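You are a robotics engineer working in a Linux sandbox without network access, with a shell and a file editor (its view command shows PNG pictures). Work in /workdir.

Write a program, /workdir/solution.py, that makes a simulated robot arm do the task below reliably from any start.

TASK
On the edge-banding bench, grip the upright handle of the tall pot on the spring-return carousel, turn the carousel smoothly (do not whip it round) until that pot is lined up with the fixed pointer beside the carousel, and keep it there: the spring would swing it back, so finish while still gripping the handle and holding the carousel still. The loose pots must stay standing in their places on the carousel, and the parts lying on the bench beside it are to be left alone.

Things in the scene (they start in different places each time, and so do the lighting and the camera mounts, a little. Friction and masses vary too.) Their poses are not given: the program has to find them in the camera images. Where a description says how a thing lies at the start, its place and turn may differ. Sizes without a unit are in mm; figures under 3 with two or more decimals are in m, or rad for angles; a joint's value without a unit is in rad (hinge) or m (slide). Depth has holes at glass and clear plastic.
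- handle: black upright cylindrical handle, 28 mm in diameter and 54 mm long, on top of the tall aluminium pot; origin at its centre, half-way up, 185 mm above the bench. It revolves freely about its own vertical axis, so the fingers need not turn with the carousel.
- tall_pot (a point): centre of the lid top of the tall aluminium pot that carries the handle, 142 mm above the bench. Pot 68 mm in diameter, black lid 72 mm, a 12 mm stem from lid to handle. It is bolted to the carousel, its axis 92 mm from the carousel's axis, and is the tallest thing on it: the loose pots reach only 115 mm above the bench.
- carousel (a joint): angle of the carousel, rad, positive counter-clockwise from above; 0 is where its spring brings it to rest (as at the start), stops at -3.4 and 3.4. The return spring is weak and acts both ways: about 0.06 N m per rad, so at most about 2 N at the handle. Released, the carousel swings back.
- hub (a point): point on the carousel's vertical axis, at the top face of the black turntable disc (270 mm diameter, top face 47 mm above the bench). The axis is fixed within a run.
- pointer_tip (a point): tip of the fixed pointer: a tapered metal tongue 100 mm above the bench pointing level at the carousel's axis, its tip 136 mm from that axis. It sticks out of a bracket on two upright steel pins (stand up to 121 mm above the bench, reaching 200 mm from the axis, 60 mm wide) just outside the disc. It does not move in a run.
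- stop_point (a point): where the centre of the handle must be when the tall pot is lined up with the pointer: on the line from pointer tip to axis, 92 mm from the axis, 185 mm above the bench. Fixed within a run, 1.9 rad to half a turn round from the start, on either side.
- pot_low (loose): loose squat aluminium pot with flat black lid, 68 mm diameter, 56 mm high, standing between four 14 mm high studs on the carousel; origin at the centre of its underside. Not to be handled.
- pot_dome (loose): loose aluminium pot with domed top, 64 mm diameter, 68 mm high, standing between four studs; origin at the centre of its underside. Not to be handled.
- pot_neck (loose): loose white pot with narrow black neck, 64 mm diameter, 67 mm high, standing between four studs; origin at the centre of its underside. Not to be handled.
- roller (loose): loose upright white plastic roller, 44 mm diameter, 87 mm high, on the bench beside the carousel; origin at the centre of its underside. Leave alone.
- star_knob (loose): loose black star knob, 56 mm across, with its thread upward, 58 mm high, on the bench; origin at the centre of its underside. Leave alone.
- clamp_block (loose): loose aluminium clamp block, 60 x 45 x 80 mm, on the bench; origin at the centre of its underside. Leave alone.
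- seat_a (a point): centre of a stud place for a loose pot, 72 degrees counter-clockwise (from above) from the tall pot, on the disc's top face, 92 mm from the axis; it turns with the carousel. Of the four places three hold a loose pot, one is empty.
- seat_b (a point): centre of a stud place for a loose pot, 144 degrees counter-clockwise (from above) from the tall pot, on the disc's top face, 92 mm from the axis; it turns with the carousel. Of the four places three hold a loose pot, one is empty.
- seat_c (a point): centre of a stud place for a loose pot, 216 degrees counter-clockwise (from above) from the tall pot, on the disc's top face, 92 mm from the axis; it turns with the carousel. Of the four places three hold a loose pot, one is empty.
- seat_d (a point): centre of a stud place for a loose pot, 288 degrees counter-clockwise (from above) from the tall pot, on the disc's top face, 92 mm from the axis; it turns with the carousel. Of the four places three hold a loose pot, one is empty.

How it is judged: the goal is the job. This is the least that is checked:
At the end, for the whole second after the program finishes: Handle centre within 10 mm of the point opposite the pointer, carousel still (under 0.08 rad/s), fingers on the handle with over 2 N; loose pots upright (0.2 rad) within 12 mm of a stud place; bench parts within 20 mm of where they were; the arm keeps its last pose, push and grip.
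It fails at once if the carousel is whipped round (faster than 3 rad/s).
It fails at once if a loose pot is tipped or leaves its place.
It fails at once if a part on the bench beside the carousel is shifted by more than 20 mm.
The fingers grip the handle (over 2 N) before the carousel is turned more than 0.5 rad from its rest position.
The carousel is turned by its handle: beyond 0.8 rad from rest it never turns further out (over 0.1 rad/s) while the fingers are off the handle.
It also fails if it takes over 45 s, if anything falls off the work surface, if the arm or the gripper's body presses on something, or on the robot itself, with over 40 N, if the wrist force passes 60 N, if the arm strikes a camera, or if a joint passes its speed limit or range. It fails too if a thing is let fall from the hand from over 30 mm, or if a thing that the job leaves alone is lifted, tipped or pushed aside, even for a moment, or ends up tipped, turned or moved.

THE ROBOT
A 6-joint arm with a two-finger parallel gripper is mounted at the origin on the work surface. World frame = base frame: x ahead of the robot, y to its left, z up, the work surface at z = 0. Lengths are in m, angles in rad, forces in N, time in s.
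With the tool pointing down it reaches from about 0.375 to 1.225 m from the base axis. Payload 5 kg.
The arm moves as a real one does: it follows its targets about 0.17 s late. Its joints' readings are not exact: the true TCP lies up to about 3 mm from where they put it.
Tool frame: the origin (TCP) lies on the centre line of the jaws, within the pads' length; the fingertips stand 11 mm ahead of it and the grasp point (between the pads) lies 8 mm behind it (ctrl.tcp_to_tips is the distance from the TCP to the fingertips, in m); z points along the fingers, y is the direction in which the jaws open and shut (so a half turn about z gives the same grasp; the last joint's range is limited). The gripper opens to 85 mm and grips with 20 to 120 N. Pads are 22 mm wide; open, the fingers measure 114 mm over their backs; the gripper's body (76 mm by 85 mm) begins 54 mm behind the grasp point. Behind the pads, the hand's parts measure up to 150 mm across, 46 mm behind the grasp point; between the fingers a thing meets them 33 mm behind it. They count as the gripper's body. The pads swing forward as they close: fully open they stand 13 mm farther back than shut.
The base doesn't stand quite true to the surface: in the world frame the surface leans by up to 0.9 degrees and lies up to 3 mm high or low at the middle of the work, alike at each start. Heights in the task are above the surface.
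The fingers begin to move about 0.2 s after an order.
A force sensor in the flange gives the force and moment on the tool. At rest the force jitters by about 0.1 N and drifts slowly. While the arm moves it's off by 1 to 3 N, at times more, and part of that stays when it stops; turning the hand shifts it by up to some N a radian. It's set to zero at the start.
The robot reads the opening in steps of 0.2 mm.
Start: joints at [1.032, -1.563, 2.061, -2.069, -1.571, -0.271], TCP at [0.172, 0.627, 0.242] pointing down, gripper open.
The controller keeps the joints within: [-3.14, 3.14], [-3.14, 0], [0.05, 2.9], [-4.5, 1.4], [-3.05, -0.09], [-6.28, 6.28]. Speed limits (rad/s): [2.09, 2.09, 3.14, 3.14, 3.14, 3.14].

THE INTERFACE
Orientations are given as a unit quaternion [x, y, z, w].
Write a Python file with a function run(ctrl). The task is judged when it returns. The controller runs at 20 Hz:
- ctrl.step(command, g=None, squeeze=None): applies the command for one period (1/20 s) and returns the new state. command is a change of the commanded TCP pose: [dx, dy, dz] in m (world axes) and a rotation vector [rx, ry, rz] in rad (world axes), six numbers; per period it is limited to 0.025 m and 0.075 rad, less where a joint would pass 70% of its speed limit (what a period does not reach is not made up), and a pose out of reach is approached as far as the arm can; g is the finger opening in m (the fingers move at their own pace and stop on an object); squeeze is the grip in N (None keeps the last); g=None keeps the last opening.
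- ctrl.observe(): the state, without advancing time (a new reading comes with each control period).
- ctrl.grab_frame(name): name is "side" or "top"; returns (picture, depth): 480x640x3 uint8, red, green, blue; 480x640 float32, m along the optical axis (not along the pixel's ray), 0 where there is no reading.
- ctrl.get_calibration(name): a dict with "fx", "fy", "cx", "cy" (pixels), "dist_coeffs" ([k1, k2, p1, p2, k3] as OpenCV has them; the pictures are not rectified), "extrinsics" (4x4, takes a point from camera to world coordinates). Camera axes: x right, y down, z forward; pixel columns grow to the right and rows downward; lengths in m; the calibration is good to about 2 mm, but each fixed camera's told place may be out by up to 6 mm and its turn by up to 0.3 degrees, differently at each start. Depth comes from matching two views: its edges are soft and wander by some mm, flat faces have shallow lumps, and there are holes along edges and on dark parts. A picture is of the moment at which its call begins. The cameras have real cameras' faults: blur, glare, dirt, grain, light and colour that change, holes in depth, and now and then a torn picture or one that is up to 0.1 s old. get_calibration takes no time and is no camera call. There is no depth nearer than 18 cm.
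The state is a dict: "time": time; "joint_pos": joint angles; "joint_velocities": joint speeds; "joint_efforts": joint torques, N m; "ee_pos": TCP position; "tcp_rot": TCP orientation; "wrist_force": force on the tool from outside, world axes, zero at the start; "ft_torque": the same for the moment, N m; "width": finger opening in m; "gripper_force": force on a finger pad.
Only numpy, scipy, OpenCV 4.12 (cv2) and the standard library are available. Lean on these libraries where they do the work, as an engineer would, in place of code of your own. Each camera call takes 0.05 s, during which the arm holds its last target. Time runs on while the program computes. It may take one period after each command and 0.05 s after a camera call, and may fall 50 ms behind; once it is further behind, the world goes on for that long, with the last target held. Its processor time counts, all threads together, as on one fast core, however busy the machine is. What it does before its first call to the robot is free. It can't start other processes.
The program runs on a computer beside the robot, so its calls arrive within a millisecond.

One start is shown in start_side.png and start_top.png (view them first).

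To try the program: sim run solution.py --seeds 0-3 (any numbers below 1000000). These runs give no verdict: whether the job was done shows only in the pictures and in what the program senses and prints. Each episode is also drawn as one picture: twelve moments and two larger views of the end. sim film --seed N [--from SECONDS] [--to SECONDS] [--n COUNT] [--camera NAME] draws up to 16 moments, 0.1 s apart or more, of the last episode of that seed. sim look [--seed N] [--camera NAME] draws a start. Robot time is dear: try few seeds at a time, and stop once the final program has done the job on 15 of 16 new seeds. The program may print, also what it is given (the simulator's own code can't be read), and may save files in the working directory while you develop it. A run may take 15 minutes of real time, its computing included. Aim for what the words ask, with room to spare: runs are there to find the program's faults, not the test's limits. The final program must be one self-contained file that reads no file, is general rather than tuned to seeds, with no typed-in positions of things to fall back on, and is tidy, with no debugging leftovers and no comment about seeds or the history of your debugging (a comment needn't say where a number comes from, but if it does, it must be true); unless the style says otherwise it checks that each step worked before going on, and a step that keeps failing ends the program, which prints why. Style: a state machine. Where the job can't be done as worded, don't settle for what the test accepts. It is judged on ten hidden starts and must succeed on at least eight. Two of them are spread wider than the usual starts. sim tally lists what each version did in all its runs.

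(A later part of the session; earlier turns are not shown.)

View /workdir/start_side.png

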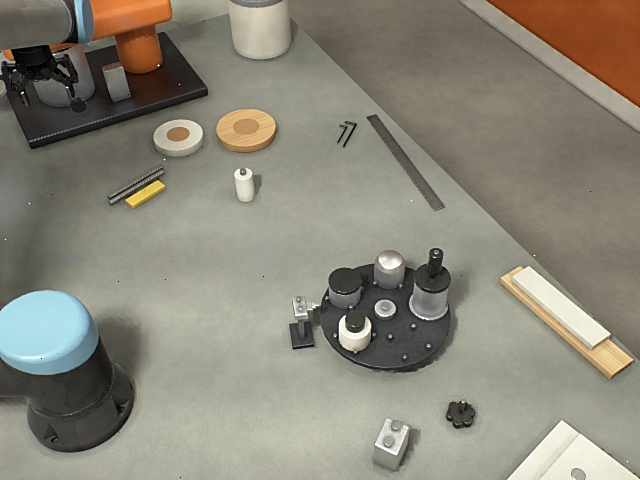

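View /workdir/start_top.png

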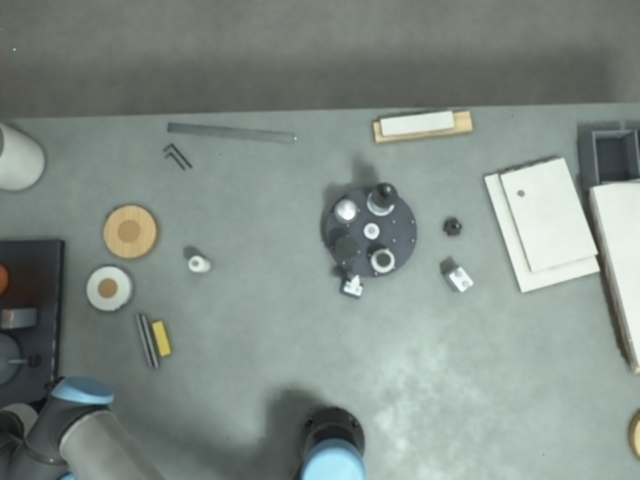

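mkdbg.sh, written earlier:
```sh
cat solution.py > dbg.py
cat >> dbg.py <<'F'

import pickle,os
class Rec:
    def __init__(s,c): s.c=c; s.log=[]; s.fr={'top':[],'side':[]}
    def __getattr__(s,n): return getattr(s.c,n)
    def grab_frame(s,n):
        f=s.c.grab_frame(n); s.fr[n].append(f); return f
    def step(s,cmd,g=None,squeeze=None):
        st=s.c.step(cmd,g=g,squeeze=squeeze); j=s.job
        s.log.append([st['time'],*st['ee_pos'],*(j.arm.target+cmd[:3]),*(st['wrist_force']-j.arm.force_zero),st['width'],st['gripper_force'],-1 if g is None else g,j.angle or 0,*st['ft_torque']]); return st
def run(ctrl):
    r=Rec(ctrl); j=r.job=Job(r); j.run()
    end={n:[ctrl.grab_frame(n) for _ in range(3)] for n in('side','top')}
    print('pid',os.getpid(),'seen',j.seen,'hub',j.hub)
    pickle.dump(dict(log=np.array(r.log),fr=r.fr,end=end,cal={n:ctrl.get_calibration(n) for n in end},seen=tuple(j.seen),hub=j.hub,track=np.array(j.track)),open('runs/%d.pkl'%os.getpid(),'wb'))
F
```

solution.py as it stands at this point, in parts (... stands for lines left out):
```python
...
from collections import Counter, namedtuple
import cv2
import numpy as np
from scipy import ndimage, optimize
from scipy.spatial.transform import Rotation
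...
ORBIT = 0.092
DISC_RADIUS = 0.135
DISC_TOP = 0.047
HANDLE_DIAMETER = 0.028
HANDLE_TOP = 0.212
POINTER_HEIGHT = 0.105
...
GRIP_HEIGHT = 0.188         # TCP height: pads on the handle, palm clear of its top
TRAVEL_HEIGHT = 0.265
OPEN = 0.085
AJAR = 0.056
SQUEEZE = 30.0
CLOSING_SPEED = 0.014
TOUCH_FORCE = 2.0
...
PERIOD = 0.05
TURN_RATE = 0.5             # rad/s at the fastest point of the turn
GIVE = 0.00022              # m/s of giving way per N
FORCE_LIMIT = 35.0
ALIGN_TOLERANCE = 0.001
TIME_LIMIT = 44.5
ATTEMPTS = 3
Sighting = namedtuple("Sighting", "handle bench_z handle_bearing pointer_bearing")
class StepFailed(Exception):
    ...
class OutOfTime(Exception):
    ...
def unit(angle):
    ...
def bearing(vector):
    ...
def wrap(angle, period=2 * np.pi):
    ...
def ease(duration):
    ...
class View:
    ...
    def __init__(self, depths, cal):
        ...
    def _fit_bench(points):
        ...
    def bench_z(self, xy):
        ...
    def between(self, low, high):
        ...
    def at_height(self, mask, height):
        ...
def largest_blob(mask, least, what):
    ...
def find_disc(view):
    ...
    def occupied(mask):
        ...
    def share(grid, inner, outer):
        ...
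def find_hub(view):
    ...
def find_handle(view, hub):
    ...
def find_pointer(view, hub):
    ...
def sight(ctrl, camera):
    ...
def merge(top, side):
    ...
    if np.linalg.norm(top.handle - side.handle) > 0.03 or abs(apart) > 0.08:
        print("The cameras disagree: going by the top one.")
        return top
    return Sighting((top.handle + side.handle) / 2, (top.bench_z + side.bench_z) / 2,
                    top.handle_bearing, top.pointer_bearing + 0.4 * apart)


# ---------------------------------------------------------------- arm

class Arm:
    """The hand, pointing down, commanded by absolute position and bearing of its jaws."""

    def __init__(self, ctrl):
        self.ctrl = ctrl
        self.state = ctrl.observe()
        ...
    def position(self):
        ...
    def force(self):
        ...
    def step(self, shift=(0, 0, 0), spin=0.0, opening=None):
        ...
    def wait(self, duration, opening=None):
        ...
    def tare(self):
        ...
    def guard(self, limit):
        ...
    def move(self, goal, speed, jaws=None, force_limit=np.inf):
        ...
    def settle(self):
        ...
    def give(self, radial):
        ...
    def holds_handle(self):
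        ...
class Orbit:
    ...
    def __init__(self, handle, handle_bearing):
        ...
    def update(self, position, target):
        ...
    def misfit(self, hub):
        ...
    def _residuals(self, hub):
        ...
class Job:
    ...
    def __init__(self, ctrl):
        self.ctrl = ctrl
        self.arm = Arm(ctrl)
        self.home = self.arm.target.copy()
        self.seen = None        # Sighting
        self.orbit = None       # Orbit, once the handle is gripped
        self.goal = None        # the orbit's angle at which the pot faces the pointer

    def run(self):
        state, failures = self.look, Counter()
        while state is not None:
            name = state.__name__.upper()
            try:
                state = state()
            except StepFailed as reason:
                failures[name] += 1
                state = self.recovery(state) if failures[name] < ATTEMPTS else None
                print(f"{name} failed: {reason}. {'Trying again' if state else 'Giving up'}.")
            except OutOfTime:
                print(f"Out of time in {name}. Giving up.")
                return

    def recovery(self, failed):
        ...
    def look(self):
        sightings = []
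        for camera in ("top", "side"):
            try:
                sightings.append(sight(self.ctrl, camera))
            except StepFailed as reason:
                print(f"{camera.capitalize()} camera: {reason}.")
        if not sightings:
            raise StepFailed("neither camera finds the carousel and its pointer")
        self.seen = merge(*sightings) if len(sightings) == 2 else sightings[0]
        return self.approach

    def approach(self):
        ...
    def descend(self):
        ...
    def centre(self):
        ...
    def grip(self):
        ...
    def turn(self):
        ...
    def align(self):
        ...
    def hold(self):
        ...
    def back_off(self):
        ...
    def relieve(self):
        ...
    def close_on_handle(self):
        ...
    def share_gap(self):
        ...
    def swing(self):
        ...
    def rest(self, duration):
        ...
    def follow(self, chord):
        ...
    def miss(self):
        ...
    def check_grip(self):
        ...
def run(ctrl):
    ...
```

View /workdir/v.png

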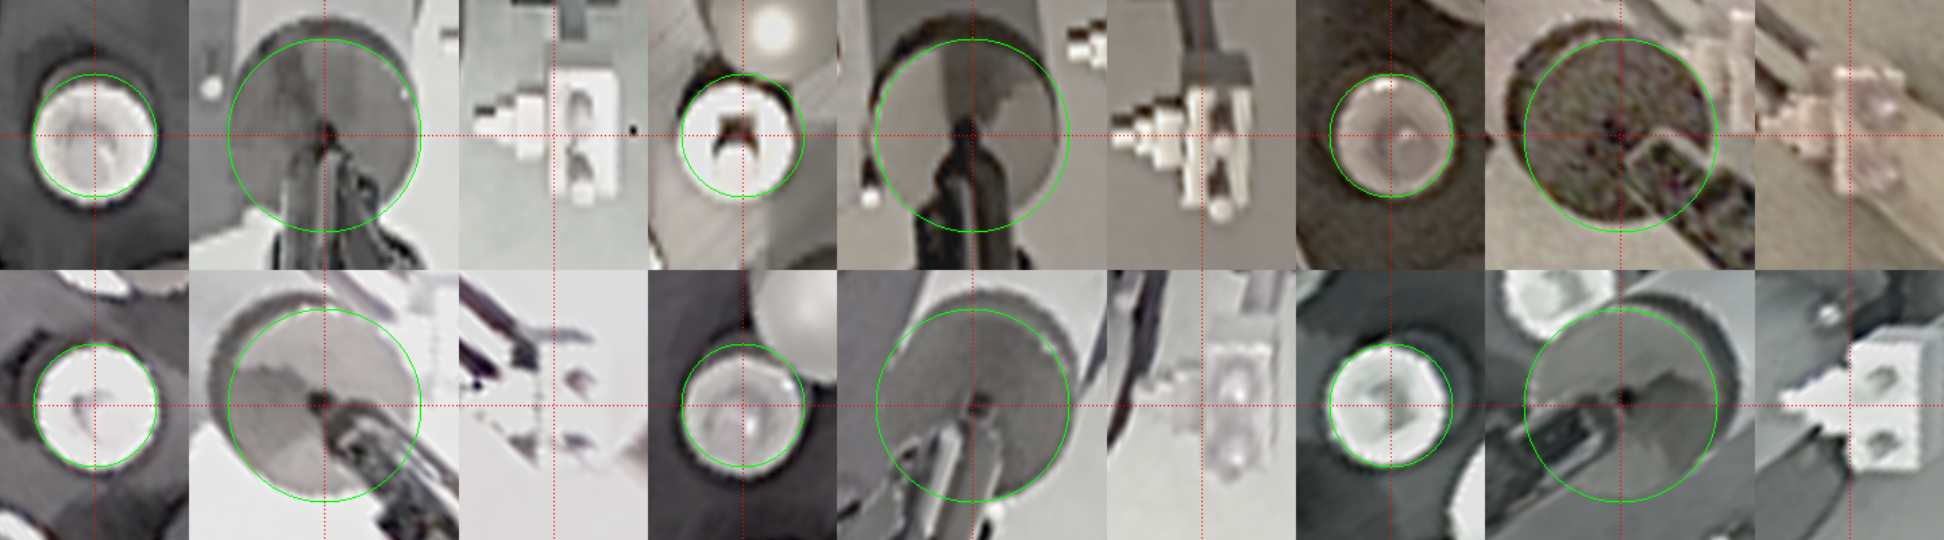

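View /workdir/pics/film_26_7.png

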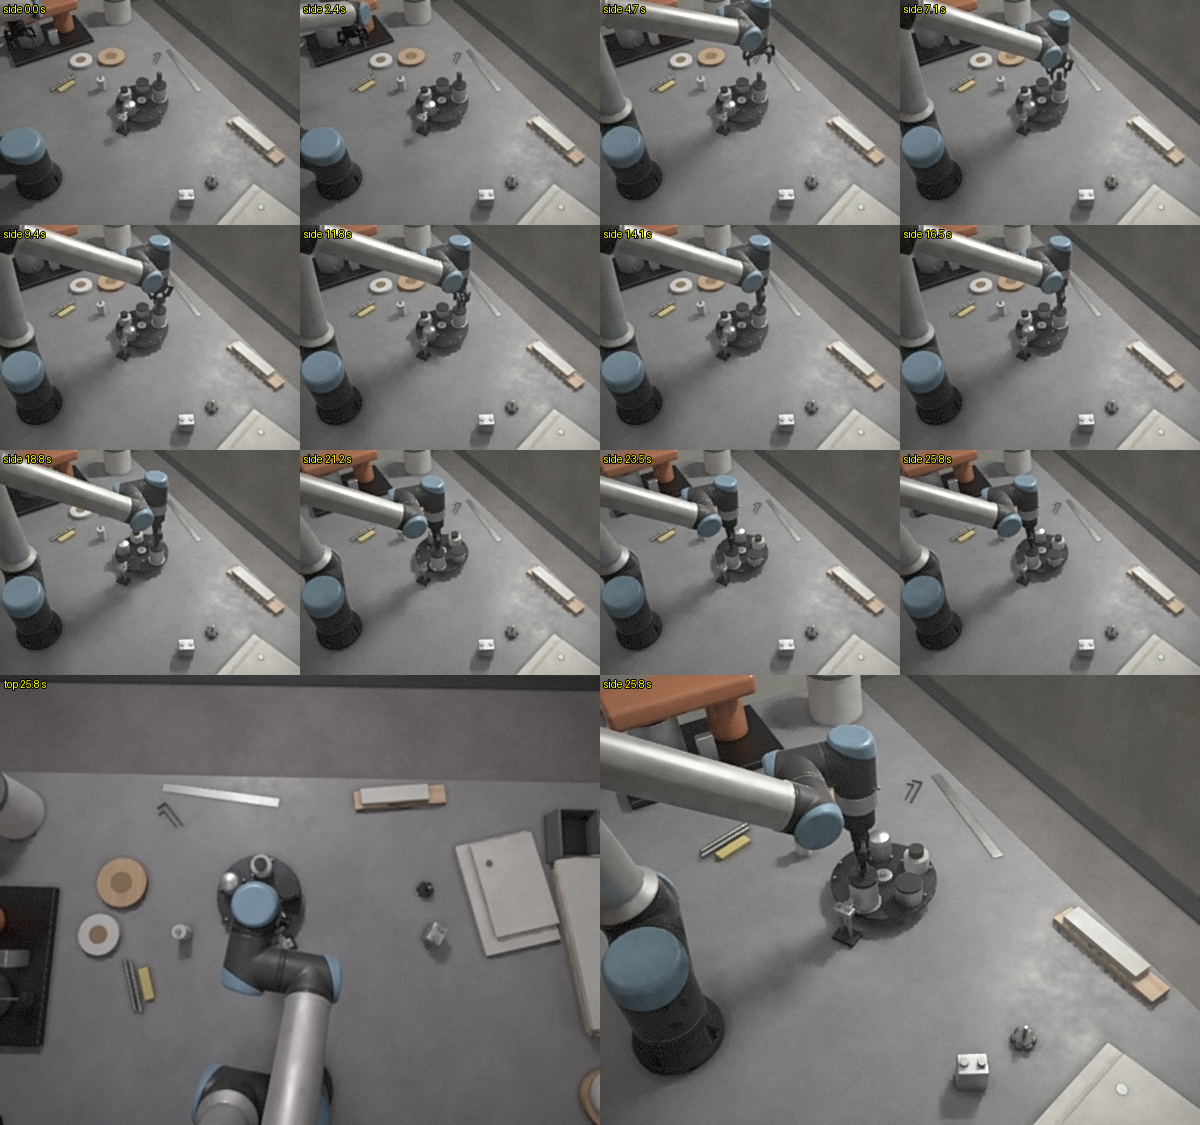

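```bash
cd /workdir; cat > patch3.py <<'EOF'
s=open('solution.py').read()
def rep(a,b):
    global s
    assert s.count(a)==1,a
    s=s.replace(a,b)
rep('''        self.seen = merge(*sightings) if len(sightings) == 2 else sightings[0]
''','''        seen = merge(*sightings) if len(sightings) == 2 else sightings[0]
        self.seen = aim_after_miss(self.seen, seen) if self.failures["CENTRE"] else seen
''')
rep('''        self.seen = None        # Sighting
''','''        self.failures = Counter()
        self.seen = None        # Sighting
''')
rep("state, failures = self.look, Counter()","state = self.look")
rep("                failures[name] += 1","                self.failures[name] += 1")
rep("if failures[name] <","if self.failures[name] <")
rep('''# ---------------------------------------------------------------- arm
''','''def aim_after_miss(before, now):
    """Fingers that close beside the handle push it further to the side it was on: aim that way."""
    pushed = wrap(now.handle_bearing - before.handle_bearing)
    if abs(pushed) < 0.04:
        return now
    sideways = np.sign(pushed) * unit(now.handle_bearing + np.pi / 2)
    return now._replace(handle=now.handle + 0.007 * sideways)


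# ---------------------------------------------------------------- arm
''')
open('solution.py','w').write(s)
EOF
python3 patch3.py; sh mkdbg.sh
cat dbg.py > dbg_off.py; cat >> dbg_off.py <<'E'
_m=merge
def merge(a,b):
    s=_m(a,b); return s._replace(handle=s.handle+.007*unit(s.handle_bearing)+.008*unit(s.handle_bearing+np.pi/2))
E
sim run dbg_off.py --seeds 2; cat solution.py
```

```text
seed 2: ran (40.77 s, 0.77 s of it while the program computed)
  peaks (forces smoothed over 0.04 s; joint_speed as a share of its limit): {'wrist_N': 15.0, 'joint_speed': 0.41}
  printed:
    CENTRE failed: the fingers closed beside the handle. Trying again.
    Holding the handle 0.1 mm from the estimated stop point, grip 30 N, load 1.6 N.
    pid 30055 vision err rad/tan mm 9.6 11.4 turn 2.22
seed 2 drawn, picture: /workdir/pics/film_27_2.png
1 run
"""Turn the spring-return carousel by its handle until the tall pot faces the pointer.

Depth pictures give the hub, the handle and the pointer's bearing. The cameras' places are only
known to several mm, so the hand centres itself on the handle by touch, gives way radially and
vertically while it turns, and takes the true axis from the arc it has travelled.

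States: LOOK, APPROACH, DESCEND, CENTRE, GRIP, TURN, ALIGN, HOLD.
After a failed step: BACK_OFF (before the turn) or RELIEVE (during it).
"""
from collections import Counter, namedtuple

import cv2
import numpy as np
from scipy import ndimage, optimize
from scipy.spatial.transform import Rotation

# The carousel (m, rad; heights are above the bench)
ORBIT = 0.092
DISC_RADIUS = 0.135
DISC_TOP = 0.047
HANDLE_DIAMETER = 0.028
HANDLE_TOP = 0.212
POINTER_HEIGHT = 0.105

# The hand
GRIP_HEIGHT = 0.188         # TCP height: pads on the handle, palm clear of its top
TRAVEL_HEIGHT = 0.265
OPEN = 0.085
AJAR = 0.056
SQUEEZE = 30.0
CLOSING_SPEED = 0.014
TOUCH_FORCE = 2.0

# Motion
PERIOD = 0.05
TURN_RATE = 0.5             # rad/s at the fastest point of the turn
GIVE = 0.00022              # m/s of giving way per N
FORCE_LIMIT = 35.0
ALIGN_TOLERANCE = 0.001
TIME_LIMIT = 44.5
ATTEMPTS = 3

Sighting = namedtuple("Sighting", "handle bench_z handle_bearing pointer_bearing")


class StepFailed(Exception):
    """A step did not have the effect it should have had."""


class OutOfTime(Exception):
    """The time allowed for the job is used up."""


def unit(angle):
    return np.array([np.cos(angle), np.sin(angle)])


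def bearing(vector):
    return np.arctan2(vector[1], vector[0])


def wrap(angle, period=2 * np.pi):
    return (angle + period / 2) % period - period / 2


def ease(duration):
    """Fractions up to 1, one per control period, that start and stop smoothly."""
    count = max(int(np.ceil(duration / PERIOD)), 4)
    return (1 - np.cos(np.pi * np.arange(1, count + 1) / count)) / 2


# ---------------------------------------------------------------- vision

class View:
    """One camera's depth as world xy and height above the bench, pixel by pixel."""

    def __init__(self, depths, cal):
        depth = np.ma.median(np.ma.masked_less_equal(depths, 0), axis=0).filled(np.nan)
        rows, cols = depth.shape
        matrix = np.array([[cal["fx"], 0, cal["cx"]], [0, cal["fy"], cal["cy"]], [0, 0, 1]])
        pixels = np.dstack(np.meshgrid(np.arange(cols), np.arange(rows))).astype(np.float32)
        flat = cv2.undistortPoints(pixels.reshape(-1, 1, 2), matrix, np.asarray(cal["dist_coeffs"]))
        pose = np.asarray(cal["extrinsics"])
        self.eye = pose[:3, 3]
        self.rays = np.dstack([flat.reshape(rows, cols, 2), np.ones_like(depth)]) @ pose[:3, :3].T
        points = self.eye + self.rays * depth[..., None]
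        self.xy = points[..., :2]
        reach = np.linalg.norm(self.xy, axis=-1)
        self.in_reach = (reach > 0.25) & (reach < 1.1) & (points[..., 0] > 0)
        self.plane = self._fit_bench(points[self.in_reach & (np.abs(points[..., 2]) < 0.03)][::11])
        self.height = points[..., 2] - self.bench_z(self.xy)

    @staticmethod
    def _fit_bench(points):
        if len(points) < 500:
            raise StepFailed("the bench is not seen")
        design = np.c_[points[:, :2], np.ones(len(points))]
        return optimize.least_squares(lambda c: design @ c - points[:, 2], np.zeros(3),
                                      jac=lambda c: design, loss="cauchy", f_scale=0.003).x

    def bench_z(self, xy):
        return xy @ self.plane[:2] + self.plane[2]

    def between(self, low, high):
        return (self.height > low) & (self.height < high)

    def at_height(self, mask, height):
        """Where the rays of the masked pixels cross a given height above the bench."""
        rays = self.rays[mask]
        drop = self.bench_z(self.eye[:2]) + height - self.eye[2]
        along = drop / (rays[:, 2] - rays[:, :2] @ self.plane[:2])
        return self.eye[:2] + rays[:, :2] * along[:, None]


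def largest_blob(mask, least, what):
    labels, _ = ndimage.label(mask, np.ones((3, 3)))
    sizes = np.bincount(labels[mask], minlength=1)
    if sizes.max() < least:
        raise StepFailed(f"the {what} is not seen")
    return labels == sizes.argmax()


def find_disc(view):
    """Rough hub: the place filled at disc height, clear around, with something handle-high on it."""
    cell, span = 0.005, 1.1
    edges = np.arange(-span, span, cell)

    def occupied(mask):
        grid = np.histogram2d(*view.xy[mask & view.in_reach].T, bins=(edges, edges))[0]
        return (grid > 0).astype(np.float32)

    def share(grid, inner, outer):
        steps = np.arange(-int(outer / cell), int(outer / cell) + 1) * cell
        radius = np.hypot(*np.meshgrid(steps, steps))
        ring = ((radius >= inner) & (radius <= outer)).astype(np.float32)
        return cv2.filter2D(grid, -1, ring / ring.sum())

    level = occupied(view.between(DISC_TOP - 0.012, DISC_TOP + 0.012))
    tall = occupied(view.between(HANDLE_TOP - 0.04, HANDLE_TOP + 0.015))
    score = share(level, 0, DISC_RADIUS) - 2 * share(level, DISC_RADIUS, DISC_RADIUS + 0.04)
    score[share(tall, ORBIT - 0.025, ORBIT + 0.025) < 0.003] = 0
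    if score.max() < 0.2:
        raise StepFailed("the carousel is not seen")
    return edges[list(np.unravel_index(score.argmax(), score.shape))] + cell / 2


def find_hub(view):
    """Centre of the disc, from the part of its outline that stands against the bare bench."""
    rough = find_disc(view)
    raised = view.height > 0.6 * DISC_TOP
    outline = raised & ndimage.binary_dilation(view.height <= 0.6 * DISC_TOP)
    outline &= ~ndimage.binary_dilation(view.height > DISC_TOP + 0.015, iterations=4)
    rim = view.at_height(outline, DISC_TOP)
    rim = rim[np.abs(np.linalg.norm(rim - rough, axis=1) - DISC_RADIUS) < 0.025]
    if len(rim) < 40:
        raise StepFailed("too little of the disc's rim is seen")
    fit = optimize.least_squares(lambda hub: np.linalg.norm(rim - hub, axis=1) - DISC_RADIUS,
                                 rough, loss="cauchy", f_scale=0.003)
    if np.median(np.abs(fit.fun)) > 0.008:
        raise StepFailed("the disc's rim does not fit its known size")
    return fit.x


def find_handle(view, hub):
    """Axis of the handle, from the pixels on its top end."""
    on_disc = np.linalg.norm(view.xy - hub, axis=-1) < DISC_RADIUS
    top = largest_blob(on_disc & view.between(HANDLE_TOP - 0.03, HANDLE_TOP + 0.02), 15, "handle")
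    return view.xy[top].mean(axis=0)


def find_pointer(view, hub):
    """Bearing of the pointer from the hub. Only its bracket stands this high beside the disc."""
    radius = np.linalg.norm(view.xy - hub, axis=-1)
    beside = (radius > DISC_RADIUS + 0.008) & (radius < 0.205)
    crest = largest_blob(beside & view.between(0.096, 0.135), 15, "pointer")
    near = np.linalg.norm(view.xy - view.xy[crest].mean(axis=0), axis=-1) < 0.04
    bracket = largest_blob(beside & near & view.between(0.075, 0.135), 30, "pointer")
    return bearing(view.at_height(bracket, POINTER_HEIGHT).mean(axis=0) - hub)


def sight(ctrl, camera):
    """The handle and the pointer as one camera sees them, checked against the known geometry."""
    view = View([ctrl.grab_frame(camera)[1] for _ in range(7)], ctrl.get_calibration(camera))
    hub = find_hub(view)
    handle = find_handle(view, hub)
    seen = Sighting(handle, view.bench_z(handle), bearing(handle - hub), find_pointer(view, hub))
    if abs(np.linalg.norm(handle - hub) - ORBIT) > 0.015:
        raise StepFailed("the handle is not at its distance from the hub")
    if abs(wrap(seen.pointer_bearing - seen.handle_bearing)) < 1.6:
        raise StepFailed("the pointer is seen too near the tall pot")
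    return seen


def merge(top, side):
    """Places are averaged. Bearings lean on the top camera, which sees the outlines square on."""
    apart = wrap(side.pointer_bearing - top.pointer_bearing)
    if np.linalg.norm(top.handle - side.handle) > 0.03 or abs(apart) > 0.08:
        print("The cameras disagree: going by the top one.")
        return top
    return Sighting((top.handle + side.handle) / 2, (top.bench_z + side.bench_z) / 2,
                    top.handle_bearing, top.pointer_bearing + 0.4 * apart)


def aim_after_miss(before, now):
    """Fingers that close beside the handle push it further to the side it was on: aim that way."""
    pushed = wrap(now.handle_bearing - before.handle_bearing)
    if abs(pushed) < 0.04:
        return now
    sideways = np.sign(pushed) * unit(now.handle_bearing + np.pi / 2)
    return now._replace(handle=now.handle + 0.007 * sideways)


# ---------------------------------------------------------------- arm

class Arm:
    """The hand, pointing down, commanded by absolute position and bearing of its jaws."""

    def __init__(self, ctrl):
        self.ctrl = ctrl
        self.state = ctrl.observe()
        self.target = self.position
        self.yaw = bearing(Rotation.from_quat(self.state["tcp_rot"]).apply([0, 1, 0]))
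        self.force_zero = np.zeros(3)

    @property
    def position(self):
        return np.array(self.state["ee_pos"])

    @property
    def force(self):
        return np.asarray(self.state["wrist_force"]) - self.force_zero

    def step(self, shift=(0, 0, 0), spin=0.0, opening=None):
        if self.state["time"] > TIME_LIMIT:
            raise OutOfTime
        self.state = self.ctrl.step([*shift, 0, 0, spin], g=opening, squeeze=SQUEEZE)
        self.target = self.target + shift
        self.yaw += spin

    def wait(self, duration, opening=None):
        for _ in range(round(duration / PERIOD)):
            self.step(opening=opening)

    def tare(self):
        readings = []
        for _ in range(4):
            self.step()
            readings.append(self.state["wrist_force"])
        self.force_zero = np.mean(readings, axis=0)

    def guard(self, limit):
        force = np.linalg.norm(self.force)
        if force > limit:
            raise StepFailed(f"the hand meets a force of {force:.0f} N")

    def move(self, goal, speed, jaws=None, force_limit=np.inf):
        """Go straight to goal, turning the jaws the short way to the bearing given."""
        shift = goal - self.target
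        spin = 0.0 if jaws is None else wrap(jaws - self.yaw, np.pi)
        duration = np.pi / 2 * max(np.linalg.norm(shift) / speed, abs(spin) / 1.3)
        for part in np.diff(ease(duration), prepend=0):
            self.step(part * shift, part * spin)
            self.guard(force_limit)

    def settle(self):
        """Wait for the arm to catch up with its target."""
        for _ in range(20):
            self.step()
            if np.linalg.norm(self.position - self.target) < 0.0007:
                return
        raise StepFailed("the arm does not reach its target")

    def give(self, radial):
        """One period's shift that relieves the load along a level direction and vertically."""
        load = np.array([*(radial * (self.force[:2] @ radial)), self.force[2]])
        return GIVE * PERIOD * load

    def holds_handle(self):
        return (abs(self.state["width"] - HANDLE_DIAMETER) < 0.004
                and self.state["gripper_force"] > 5)


# ---------------------------------------------------------------- the job

class Orbit:
    """The handle's circle in the arm's own coordinates, refined from the path the hand travels."""

    def __init__(self, handle, handle_bearing):
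        self.first_guess = self.hub = handle - ORBIT * unit(handle_bearing)
        self.angle = handle_bearing     # of the arm's target about the hub, not wrapped
        self.track = [handle]

    def update(self, position, target):
        if np.linalg.norm(position - self.track[-1]) > 0.003:
            self.track.append(position)
            self.hub = optimize.least_squares(self._residuals, self.hub, method="lm").x
        self.angle += wrap(bearing(target - self.hub) - self.angle)

    def misfit(self, hub):
        return np.linalg.norm(np.array(self.track) - hub, axis=1) - ORBIT

    def _residuals(self, hub):
        # The weak pull to the first guess only matters while the arc is still short.
        return np.r_[self.misfit(hub), 0.2 * (hub - self.first_guess)]


class Job:
    """The state machine. Each state checks its result and returns the next state."""

    def __init__(self, ctrl):
        self.ctrl = ctrl
        self.arm = Arm(ctrl)
        self.home = self.arm.target.copy()
        self.failures = Counter()
        self.seen = None        # Sighting
        self.orbit = None       # Orbit, once the handle is gripped
        self.goal = None        # the orbit's angle at which the pot faces the pointer

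    def run(self):
        state = self.look
        while state is not None:
            name = state.__name__.upper()
            try:
                state = state()
            except StepFailed as reason:
                self.failures[name] += 1
                state = self.recovery(state) if self.failures[name] < ATTEMPTS else None
                print(f"{name} failed: {reason}. {'Trying again' if state else 'Giving up'}.")
            except OutOfTime:
                print(f"Out of time in {name}. Giving up.")
                return

    def recovery(self, failed):
        """The state to go on with. A wound-up carousel is never let go: it would swing back."""
        if failed in (self.approach, self.descend, self.centre, self.grip):
            return self.back_off
        if failed in (self.turn, self.align, self.hold, self.relieve):
            return self.relieve if self.arm.holds_handle() else None
        return failed

    # States

    def look(self):
        sightings = []
        for camera in ("top", "side"):
            try:
                sightings.append(sight(self.ctrl, camera))
            except StepFailed as reason:
                print(f"{camera.capitalize()} camera: {reason}.")
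        if not sightings:
            raise StepFailed("neither camera finds the carousel and its pointer")
        seen = merge(*sightings) if len(sightings) == 2 else sightings[0]
        self.seen = aim_after_miss(self.seen, seen) if self.failures["CENTRE"] else seen
        return self.approach

    def approach(self):
        """Above the handle, with the jaws opening along the carousel's radius."""
        arm, height = self.arm, self.seen.bench_z + TRAVEL_HEIGHT
        arm.move(np.array([*arm.target[:2], height]), 0.2)
        arm.move(np.array([*self.seen.handle, height]), 0.4, jaws=self.seen.handle_bearing)
        arm.settle()
        return self.descend

    def descend(self):
        arm = self.arm
        arm.tare()
        goal = np.array([*self.seen.handle, self.seen.bench_z + GRIP_HEIGHT])
        arm.move(goal, 0.1, force_limit=15)
        arm.settle()
        return self.centre

    def centre(self):
        """Pinch the handle radially, where it cannot yield, so that the hand finds its middle."""
        arm = self.arm
        self.close_on_handle()
        arm.wait(0.5, opening=AJAR)
        if arm.state["width"] < HANDLE_DIAMETER + 0.012:
            raise StepFailed("the fingers do not open")
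        arm.move(arm.target, 0.1, jaws=arm.yaw + np.pi / 2, force_limit=FORCE_LIMIT)
        return self.grip

    def grip(self):
        """Close across the radius: the carousel yields that way and centres the handle."""
        self.close_on_handle()
        start = self.seen.handle_bearing
        self.orbit = Orbit(self.arm.position[:2], start)
        self.goal = start + wrap(self.seen.pointer_bearing - start)
        return self.turn

    def turn(self):
        self.swing()
        if np.median(np.abs(self.orbit.misfit(self.orbit.hub))) > 0.003:
            raise StepFailed("the hand has not moved on the handle's circle")
        return self.align

    def align(self):
        """Let the arm catch up, and trim the turn if it rests short of the stop point or past it."""
        for _ in range(3):
            self.rest(0.6)
            if self.miss() < ALIGN_TOLERANCE:
                return self.hold
            self.swing()
        raise StepFailed("the handle does not settle opposite the pointer")

    def hold(self):
        arm = self.arm
        arm.wait(0.3)
        before = arm.position
        arm.wait(0.5)
        self.check_grip()
        if np.linalg.norm(arm.position - before) > 0.001:
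            raise StepFailed("the handle is not still")
        print(f"Holding the handle {self.miss() * 1000:.1f} mm from the estimated stop point, "
              f"grip {arm.state['gripper_force']:.0f} N, load {np.linalg.norm(arm.force):.1f} N.")
        return None

    def back_off(self):
        """Let go of the resting carousel and clear the cameras' view for another look."""
        arm = self.arm
        arm.wait(0.6, opening=OPEN)
        arm.target = arm.position
        arm.move(np.array([*arm.target[:2], self.seen.bench_z + TRAVEL_HEIGHT]), 0.2)
        arm.move(np.array([*self.home[:2], arm.target[2]]), 0.4)
        arm.settle()
        return self.look

    def relieve(self):
        """Keep the grip and let the load ease before turning on."""
        for _ in range(round(1.0 / PERIOD)):
            self.arm.step(self.arm.give(unit(self.orbit.angle)))
        self.check_grip()
        return self.turn

    # Actions and checks that the states share

    def close_on_handle(self):
        """Close slowly, giving way, until the handle is gripped and the hand is unloaded."""
        arm, radial = self.arm, unit(self.seen.handle_bearing)
        arm.wait(0.5, opening=AJAR)
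        arm.tare()
        opening, calm = AJAR, 0
        for _ in range(round(6.0 / PERIOD)):
            gripped = arm.holds_handle()
            ajar = arm.state["width"] > HANDLE_DIAMETER + 0.001
            if ajar and abs(arm.force[:2] @ unit(arm.yaw)) > TOUCH_FORCE:
                opening = self.share_gap()
            opening = 0.0 if gripped else max(opening - CLOSING_SPEED * PERIOD, 0.0)
            arm.step(arm.give(radial), opening=opening)
            arm.guard(FORCE_LIMIT)
            calm = calm + 1 if gripped and abs(arm.force[:2] @ radial) < 3 else 0
            if calm >= 6:
                return
            if arm.state["width"] < HANDLE_DIAMETER - 0.008:
                raise StepFailed("the fingers closed beside the handle")
        raise StepFailed("no settled grip on the handle")

    def share_gap(self):
        """One finger has touched first: stop the fingers and move over by half the free gap."""
        arm, width = self.arm, self.arm.state["width"]
        away = np.sign(arm.force[:2] @ unit(arm.yaw)) * unit(arm.yaw)
        arm.step(np.array([*away, 0]) * min((width - HANDLE_DIAMETER) / 2, 0.012), opening=width)
        arm.wait(0.4)
        return width

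    def swing(self):
        """Carry the handle round to the goal, along the orbit as it is best known at each step."""
        orbit, done = self.orbit, 0.0
        for progress in ease(max(np.pi / 2 * abs(self.goal - orbit.angle) / TURN_RATE, 0.6)):
            turn = (self.goal - orbit.angle) * (progress - done) / (1 - done)
            done = progress
            self.follow(ORBIT * (unit(orbit.angle + turn) - unit(orbit.angle)))

    def rest(self, duration):
        for _ in range(round(duration / PERIOD)):
            self.follow(np.zeros(2))

    def follow(self, chord):
        """One step along the orbit, giving way in the directions the handle cannot move in."""
        arm = self.arm
        arm.step(np.array([*chord, 0]) + arm.give(unit(self.orbit.angle)))
        self.orbit.update(arm.position[:2], arm.target[:2])
        self.check_grip()

    def miss(self):
        """Distance along the orbit between the hand and the stop point."""
        return ORBIT * abs(wrap(self.goal - bearing(self.arm.position[:2] - self.orbit.hub)))

    def check_grip(self):
        if not self.arm.holds_handle():
            raise StepFailed("the handle has slipped from the fingers")
        self.arm.guard(FORCE_LIMIT)


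def run(ctrl):
    Job(ctrl).run()
```

```bash
cd /workdir; python3 - <<'E'
s=open('solution.py').read()
a='''        arm.target = arm.position
        arm.move(np.array([*arm.target[:2], self.seen.bench_z + TRAVEL_HEIGHT]), 0.2)
        arm.move(np.array([*self.home[:2], arm.target[2]]), 0.4)
        arm.settle()
'''
b='''        arm.move(np.array([*arm.target[:2], self.seen.bench_z + TRAVEL_HEIGHT]), 0.2)
        arm.move(np.array([*self.home[:2], arm.target[2]]), 0.4)
        arm.wait(0.5)
        arm.target = arm.position
'''
assert a in s; open('solution.py','w').write(s.replace(a,b))
E
sim run solution.py --seeds 100-107 | sed 's/(forces.*limit)//'
```

```text
seed 100: ran (24.68 s, 0.38 s of it while the program computed)
  peaks : {'wrist_N': 16.39, 'joint_speed': 0.41}
  printed:
    Holding the handle 0.1 mm from the estimated stop point, grip 30 N, load 1.7 N.
seed 101: ran (27.76 s, 0.36 s of it while the program computed)
  peaks : {'wrist_N': 19.69, 'joint_speed': 0.41}
  printed:
    Holding the handle 0.1 mm from the estimated stop point, grip 30 N, load 1.5 N.
seed 102: ran (27.99 s, 0.34 s of it while the program computed)
  peaks : {'wrist_N': 16.46, 'joint_speed': 0.41}
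  printed:
    Holding the handle 0.1 mm from the estimated stop point, grip 30 N, load 2.7 N.
seed 103: ran (27.56 s, 0.36 s of it while the program computed)
  peaks : {'wrist_N': 7.3, 'joint_speed': 0.41}
  printed:
    Holding the handle 0.2 mm from the estimated stop point, grip 30 N, load 2.6 N.
seed 104: ran (27.56 s, 0.41 s of it while the program computed)
  peaks : {'wrist_N': 5.81, 'joint_speed': 0.41}
  printed:
    Holding the handle 0.1 mm from the estimated stop point, grip 30 N, load 1.5 N.
seed 105: ran (27.61 s, 0.36 s of it while the program computed)
  peaks : {'wrist_N': 17.02, 'joint_speed': 0.41}
  printed:
    Holding the handle 0.2 mm from the estimated stop point, grip 30 N, load 1.8 N.
seed 106: ran (26.55 s, 0.4 s of it while the program computed)
  peaks : {'wrist_N': 12.82, 'joint_speed': 0.41}
  printed:
    Holding the handle 0.1 mm from the estimated stop point, grip 30 N, load 0.9 N.
seed 107: ran (24.67 s, 0.37 s of it while the program computed)
  peaks : {'wrist_N': 13.63, 'joint_speed': 0.41}
  printed:
    Holding the handle 0.1 mm from the estimated stop point, grip 30 N, load 0.9 N.
seed 100 drawn, picture: /workdir/pics/film_35_100.png
seed 101 drawn, picture: /workdir/pics/film_35_101.png
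seed 102 drawn, picture: /workdir/pics/film_35_102.png
seed 103 drawn, picture: /workdir/pics/film_35_103.png
seed 104 drawn, picture: /workdir/pics/film_35_104.png
seed 105 drawn, picture: /workdir/pics/film_35_105.png
seed 106 drawn, picture: /workdir/pics/film_35_106.png
seed 107 drawn, picture: /workdir/pics/film_35_107.png
8 run
```

```bash
cd /workdir; sim run solution.py --seeds 108-115 | sed 's/(forces.*limit)//' | grep -v drawn; python3 - <<'E'
import cv2,glob,numpy as np
for k in (0,1):
    t=[]
    for s in range(100+8*k,108+8*k):
        im=cv2.imread(glob.glob('pics/film_*_%d.png'%s)[0])
        a=cv2.resize(im[60:225,80:270],(460,400),interpolation=cv2.INTER_CUBIC)
        b=cv2.resize(im[795:1125,760:1140],(460,400),interpolation=cv2.INTER_CUBIC)
        x=np.hstack([a,b]); x=(255*(x/255.)**.75).astype(np.uint8); cv2.putText(x,str(s),(5,25),0,.9,(0,255,255),2); t.append(x)
    cv2.imwrite('end%d.png'%k,np.vstack([np.hstack(t[i:i+2]) for i in range(0,8,2)]))
E
sim tally
```

View /workdir/end0.png

View /workdir/end1.png

```text
seed 108: ran (25.95 s, 0.4 s of it while the program computed)
  peaks : {'wrist_N': 19.99, 'joint_speed': 0.41}
  printed:
    Holding the handle 0.2 mm from the estimated stop point, grip 30 N, load 1.9 N.
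seed 109: ran (27.91 s, 0.41 s of it while the program computed)
  peaks : {'wrist_N': 9.44, 'joint_speed': 0.41}
  printed:
    Holding the handle 0.1 mm from the estimated stop point, grip 30 N, load 1.8 N.
seed 110: ran (26.81 s, 0.46 s of it while the program computed)
  peaks : {'wrist_N': 8.88, 'joint_speed': 0.41}
  printed:
    Holding the handle 0.2 mm from the estimated stop point, grip 30 N, load 1.9 N.
seed 111: ran (25.32 s, 0.38 s of it while the program computed)
  peaks : {'wrist_N': 9.91, 'joint_speed': 0.41}
  printed:
    Holding the handle 0.1 mm from the estimated stop point, grip 30 N, load 2.0 N.
seed 112: ran (27.16 s, 0.36 s of it while the program computed)
  peaks : {'wrist_N': 14.74, 'joint_speed': 0.41}
  printed:
    Holding the handle 0.1 mm from the estimated stop point, grip 30 N, load 1.5 N.
seed 113: ran (26.52 s, 0.42 s of it while the program computed)
  peaks : {'wrist_N': 12.97, 'joint_speed': 0.43}
  printed:
    Holding the handle 0.1 mm from the estimated stop point, grip 30 N, load 1.8 N.
seed 114: ran (28.17 s, 0.38 s of it while the program computed)
  peaks : {'wrist_N': 10.87, 'joint_speed': 0.41}
  printed:
    Holding the handle 0.2 mm from the estimated stop point, grip 30 N, load 2.6 N.
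seed 115: ran (28.15 s, 0.4 s of it while the program computed)
  peaks : {'wrist_N': 10.4, 'joint_speed': 0.41}
  printed:
    Holding the handle 0.1 mm from the estimated stop point, grip 30 N, load 1.7 N.
8 run
version 1, cap.py: 4 runs, on seeds 0-3; peak wrist force 0 N, highest fall 0 mm, largest shift of a thing to be left alone 0 mm
version 2, cap.py: 12 runs, on seeds 4-15; peak wrist force 0 N, highest fall 0 mm, largest shift of a thing to be left alone 0 mm
version 3, dbg.py: 2 runs, on seeds 0-1; peak wrist force 9 N, highest fall 0 mm, largest shift of a thing to be left alone 0 mm
version 4, dbg.py: 1 runs, on seeds 0; peak wrist force 6 N, highest fall 0 mm, largest shift of a thing to be left alone 0 mm
version 5, dbg_off.py: 2 runs, on seeds 2-3; peak wrist force 40 N, highest fall 0 mm, largest shift of a thing to be left alone 0 mm
version 6, dbg_off.py: 1 runs, on seeds 3; peak wrist force 12 N, highest fall 0 mm, largest shift of a thing to be left alone 0 mm
version 7, dbg.py: 4 runs, on seeds 4-7; peak wrist force 13 N, highest fall 0 mm, largest shift of a thing to be left alone 0 mm
version 8, dbg_off.py: 1 runs, on seeds 2; peak wrist force 15 N, highest fall 0 mm, largest shift of a thing to be left alone 0 mm
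version 9, solution.py as it stands: 16 runs, on seeds 100-115; peak wrist force 20 N, highest fall 0 mm, largest shift of a thing to be left alone 0 mm
```

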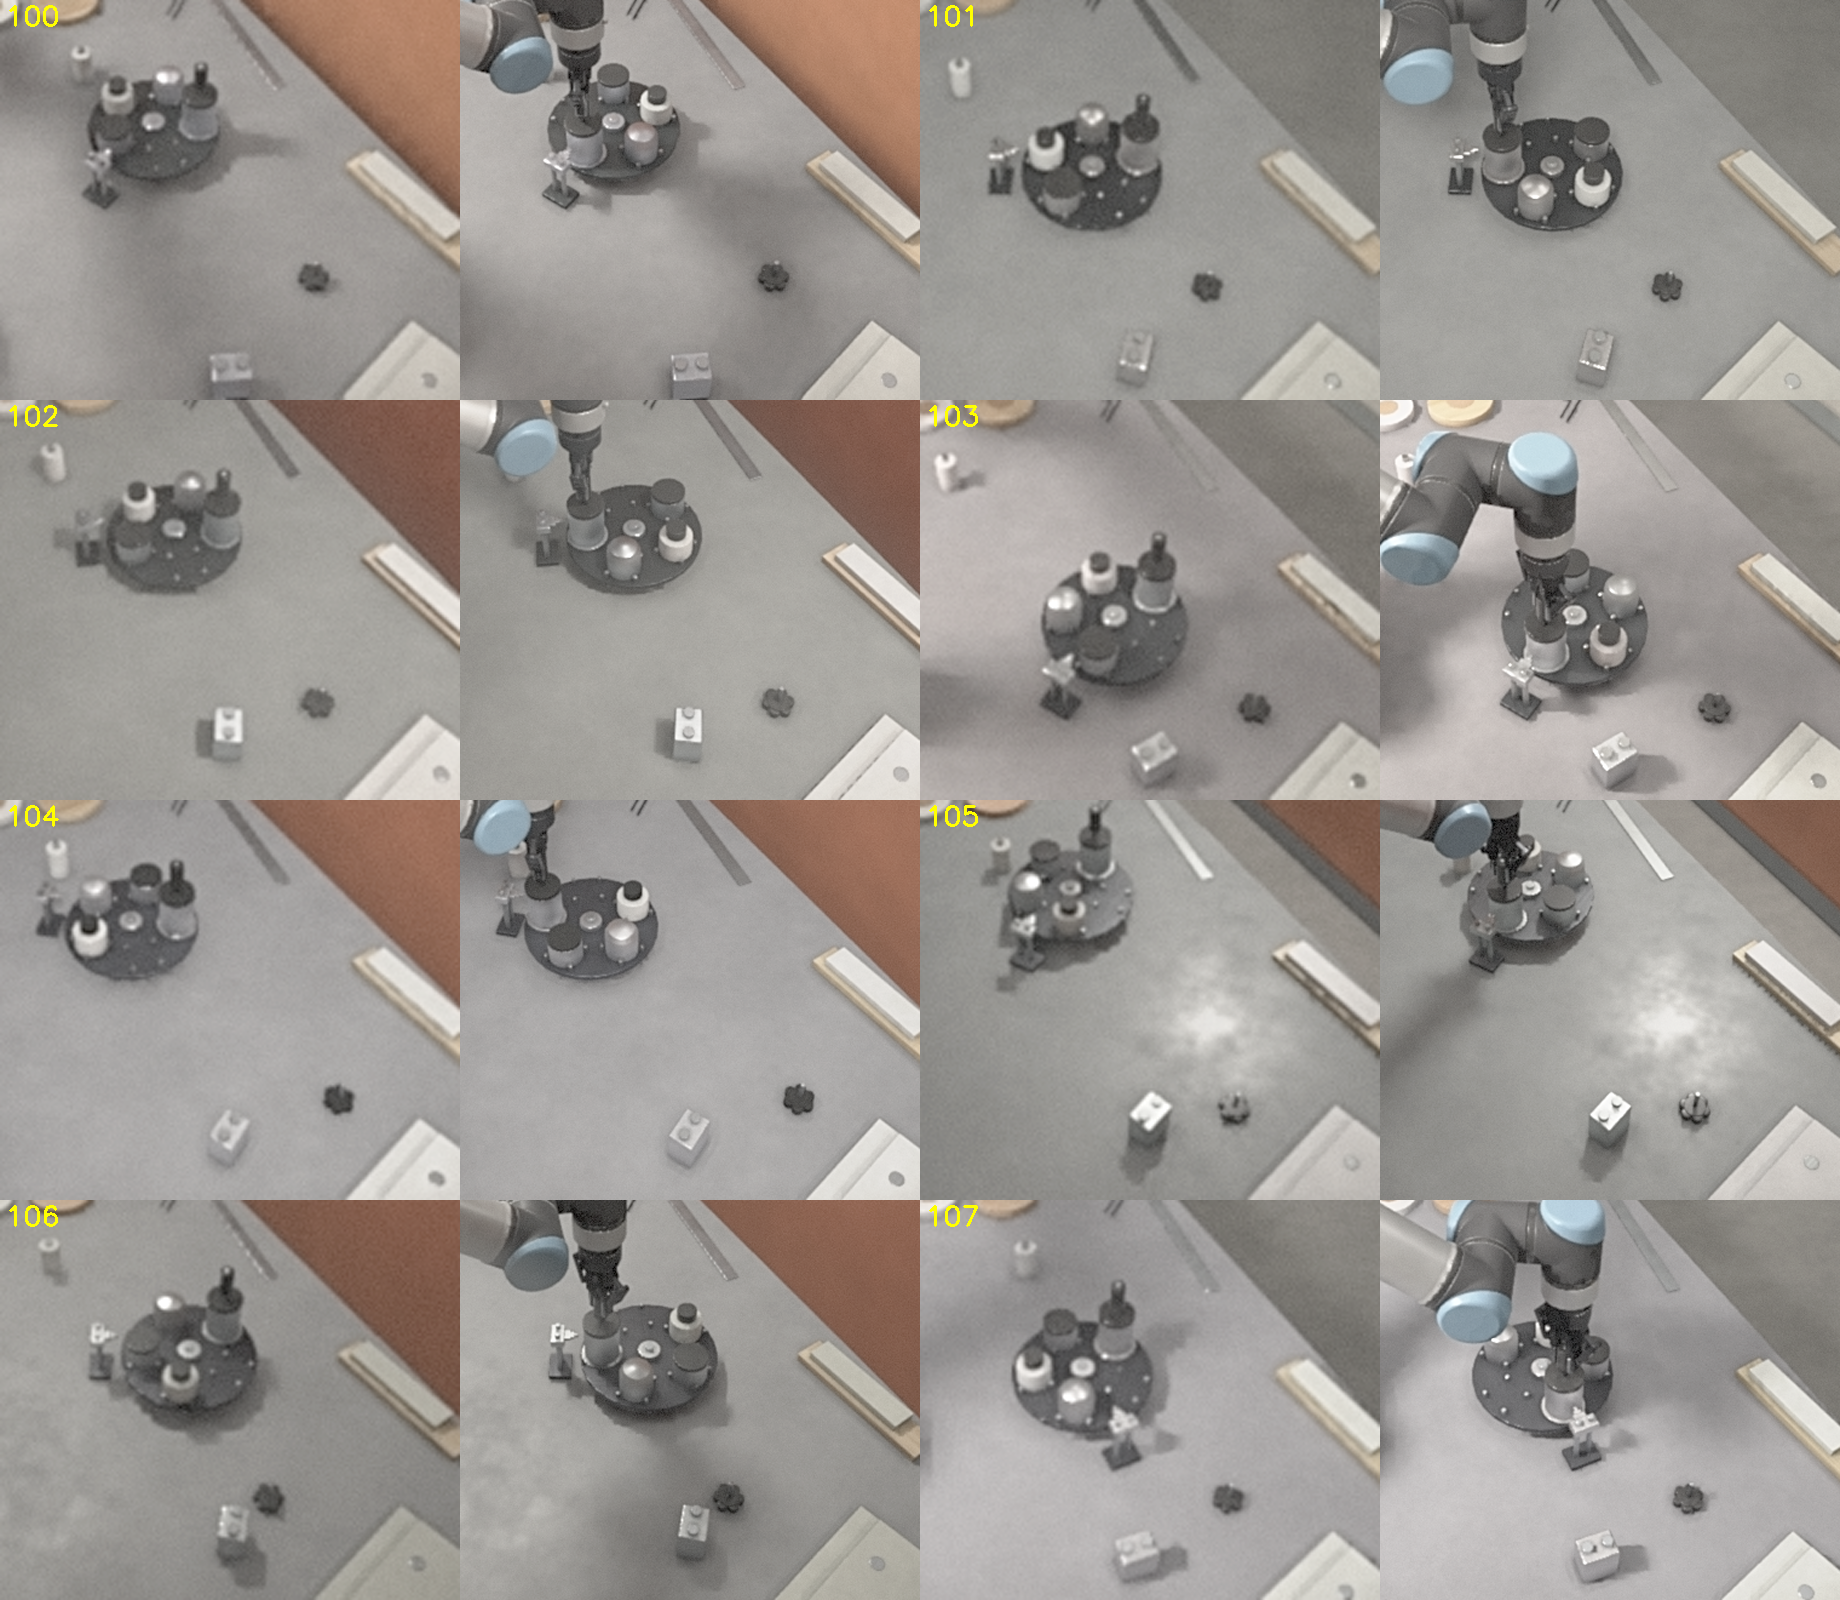

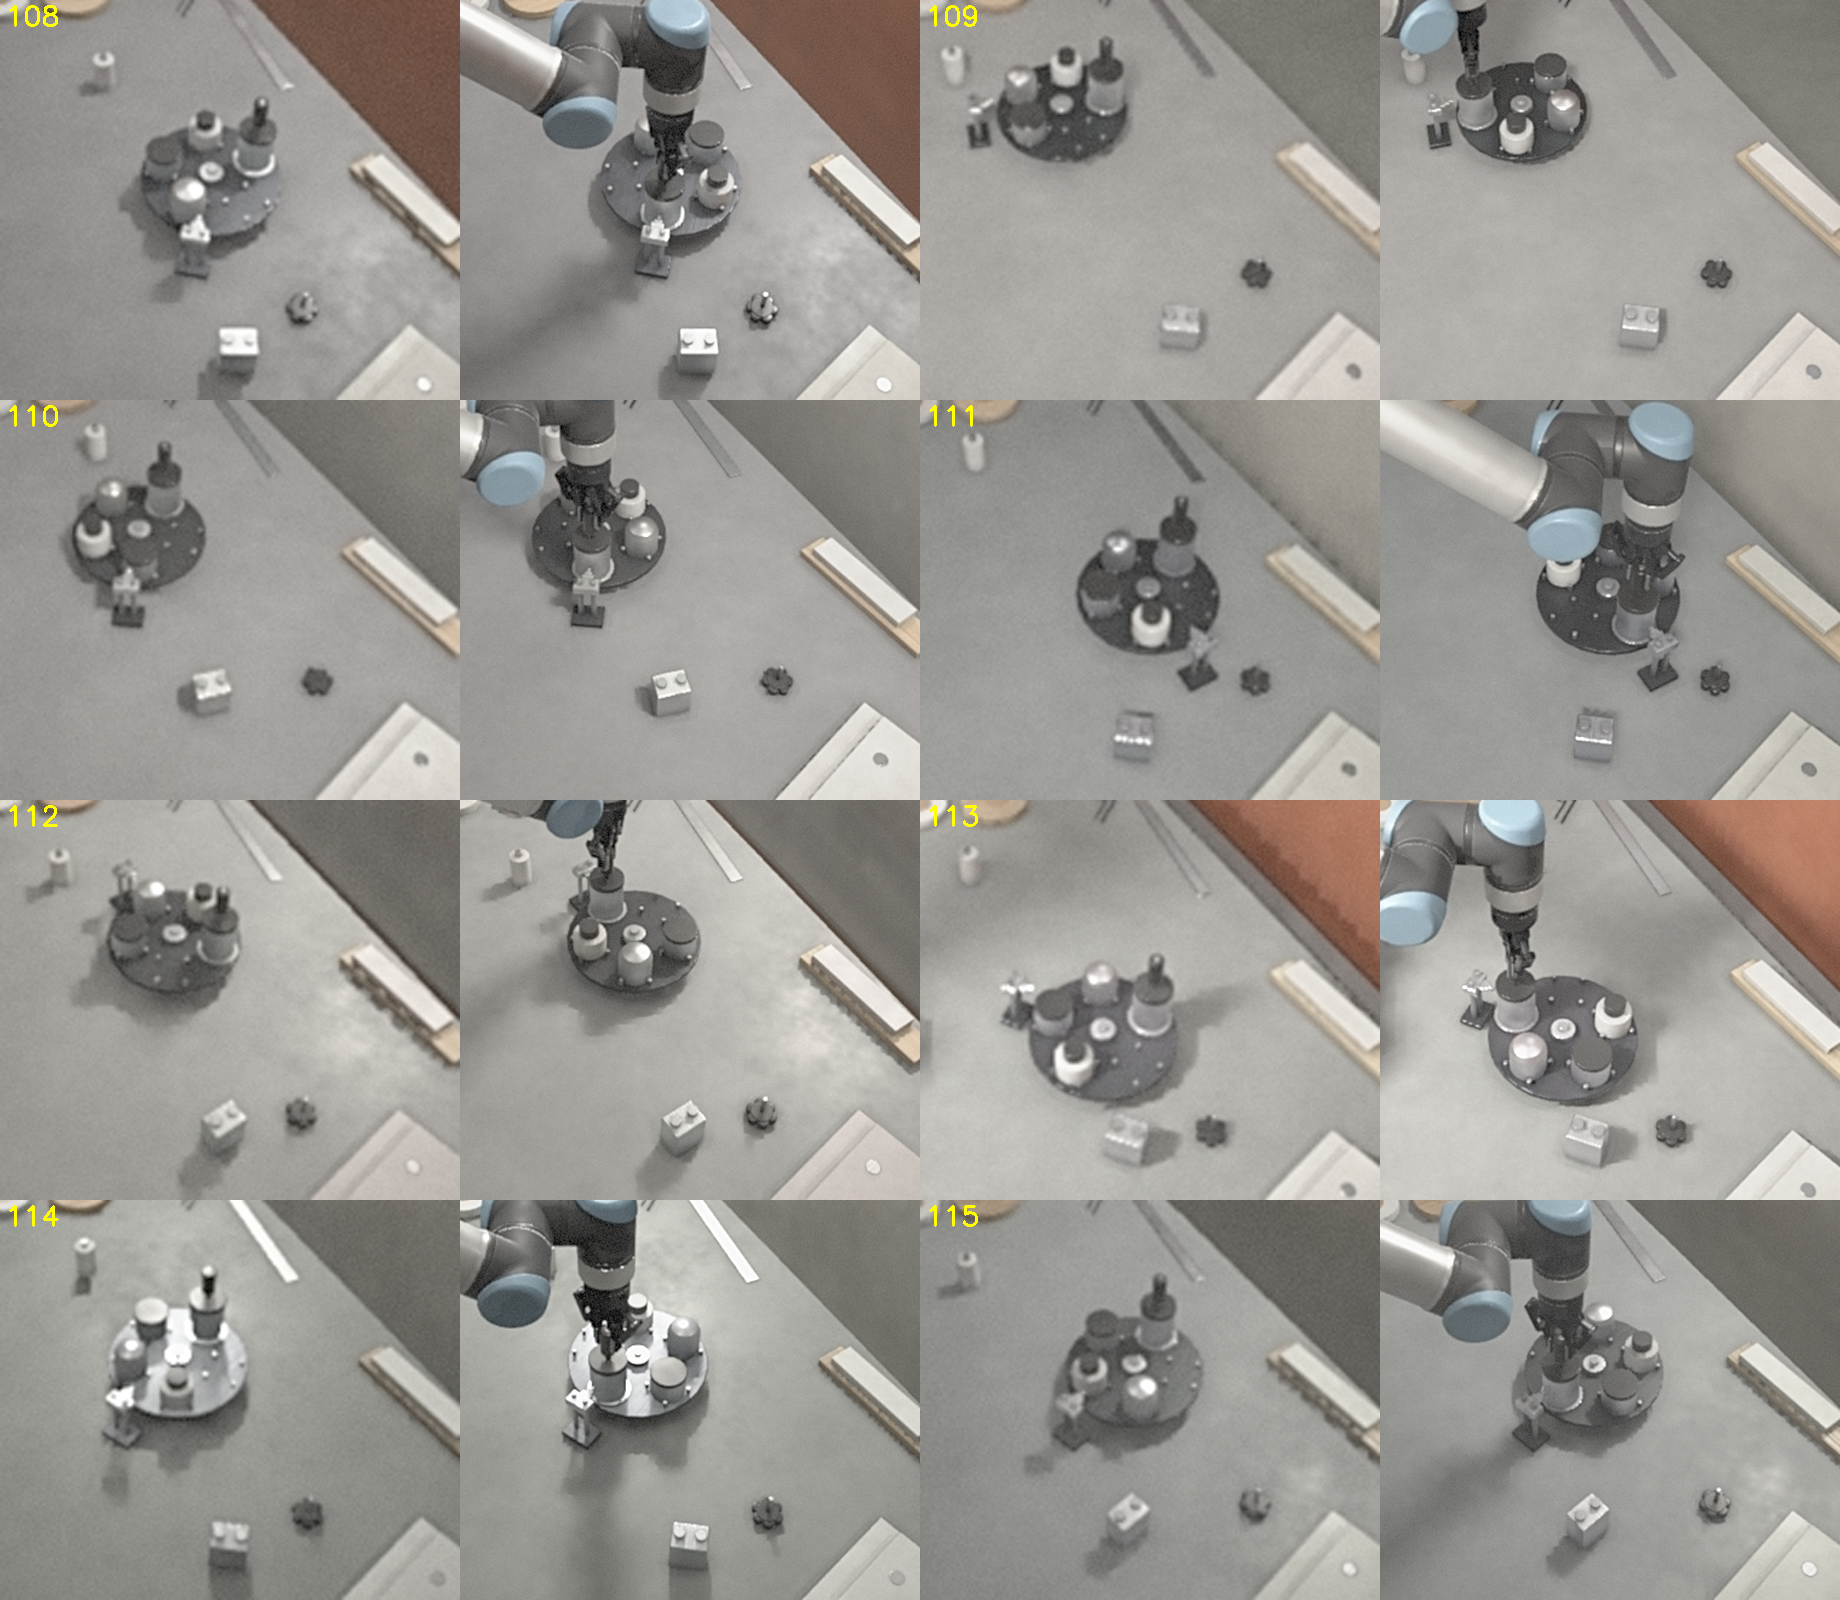

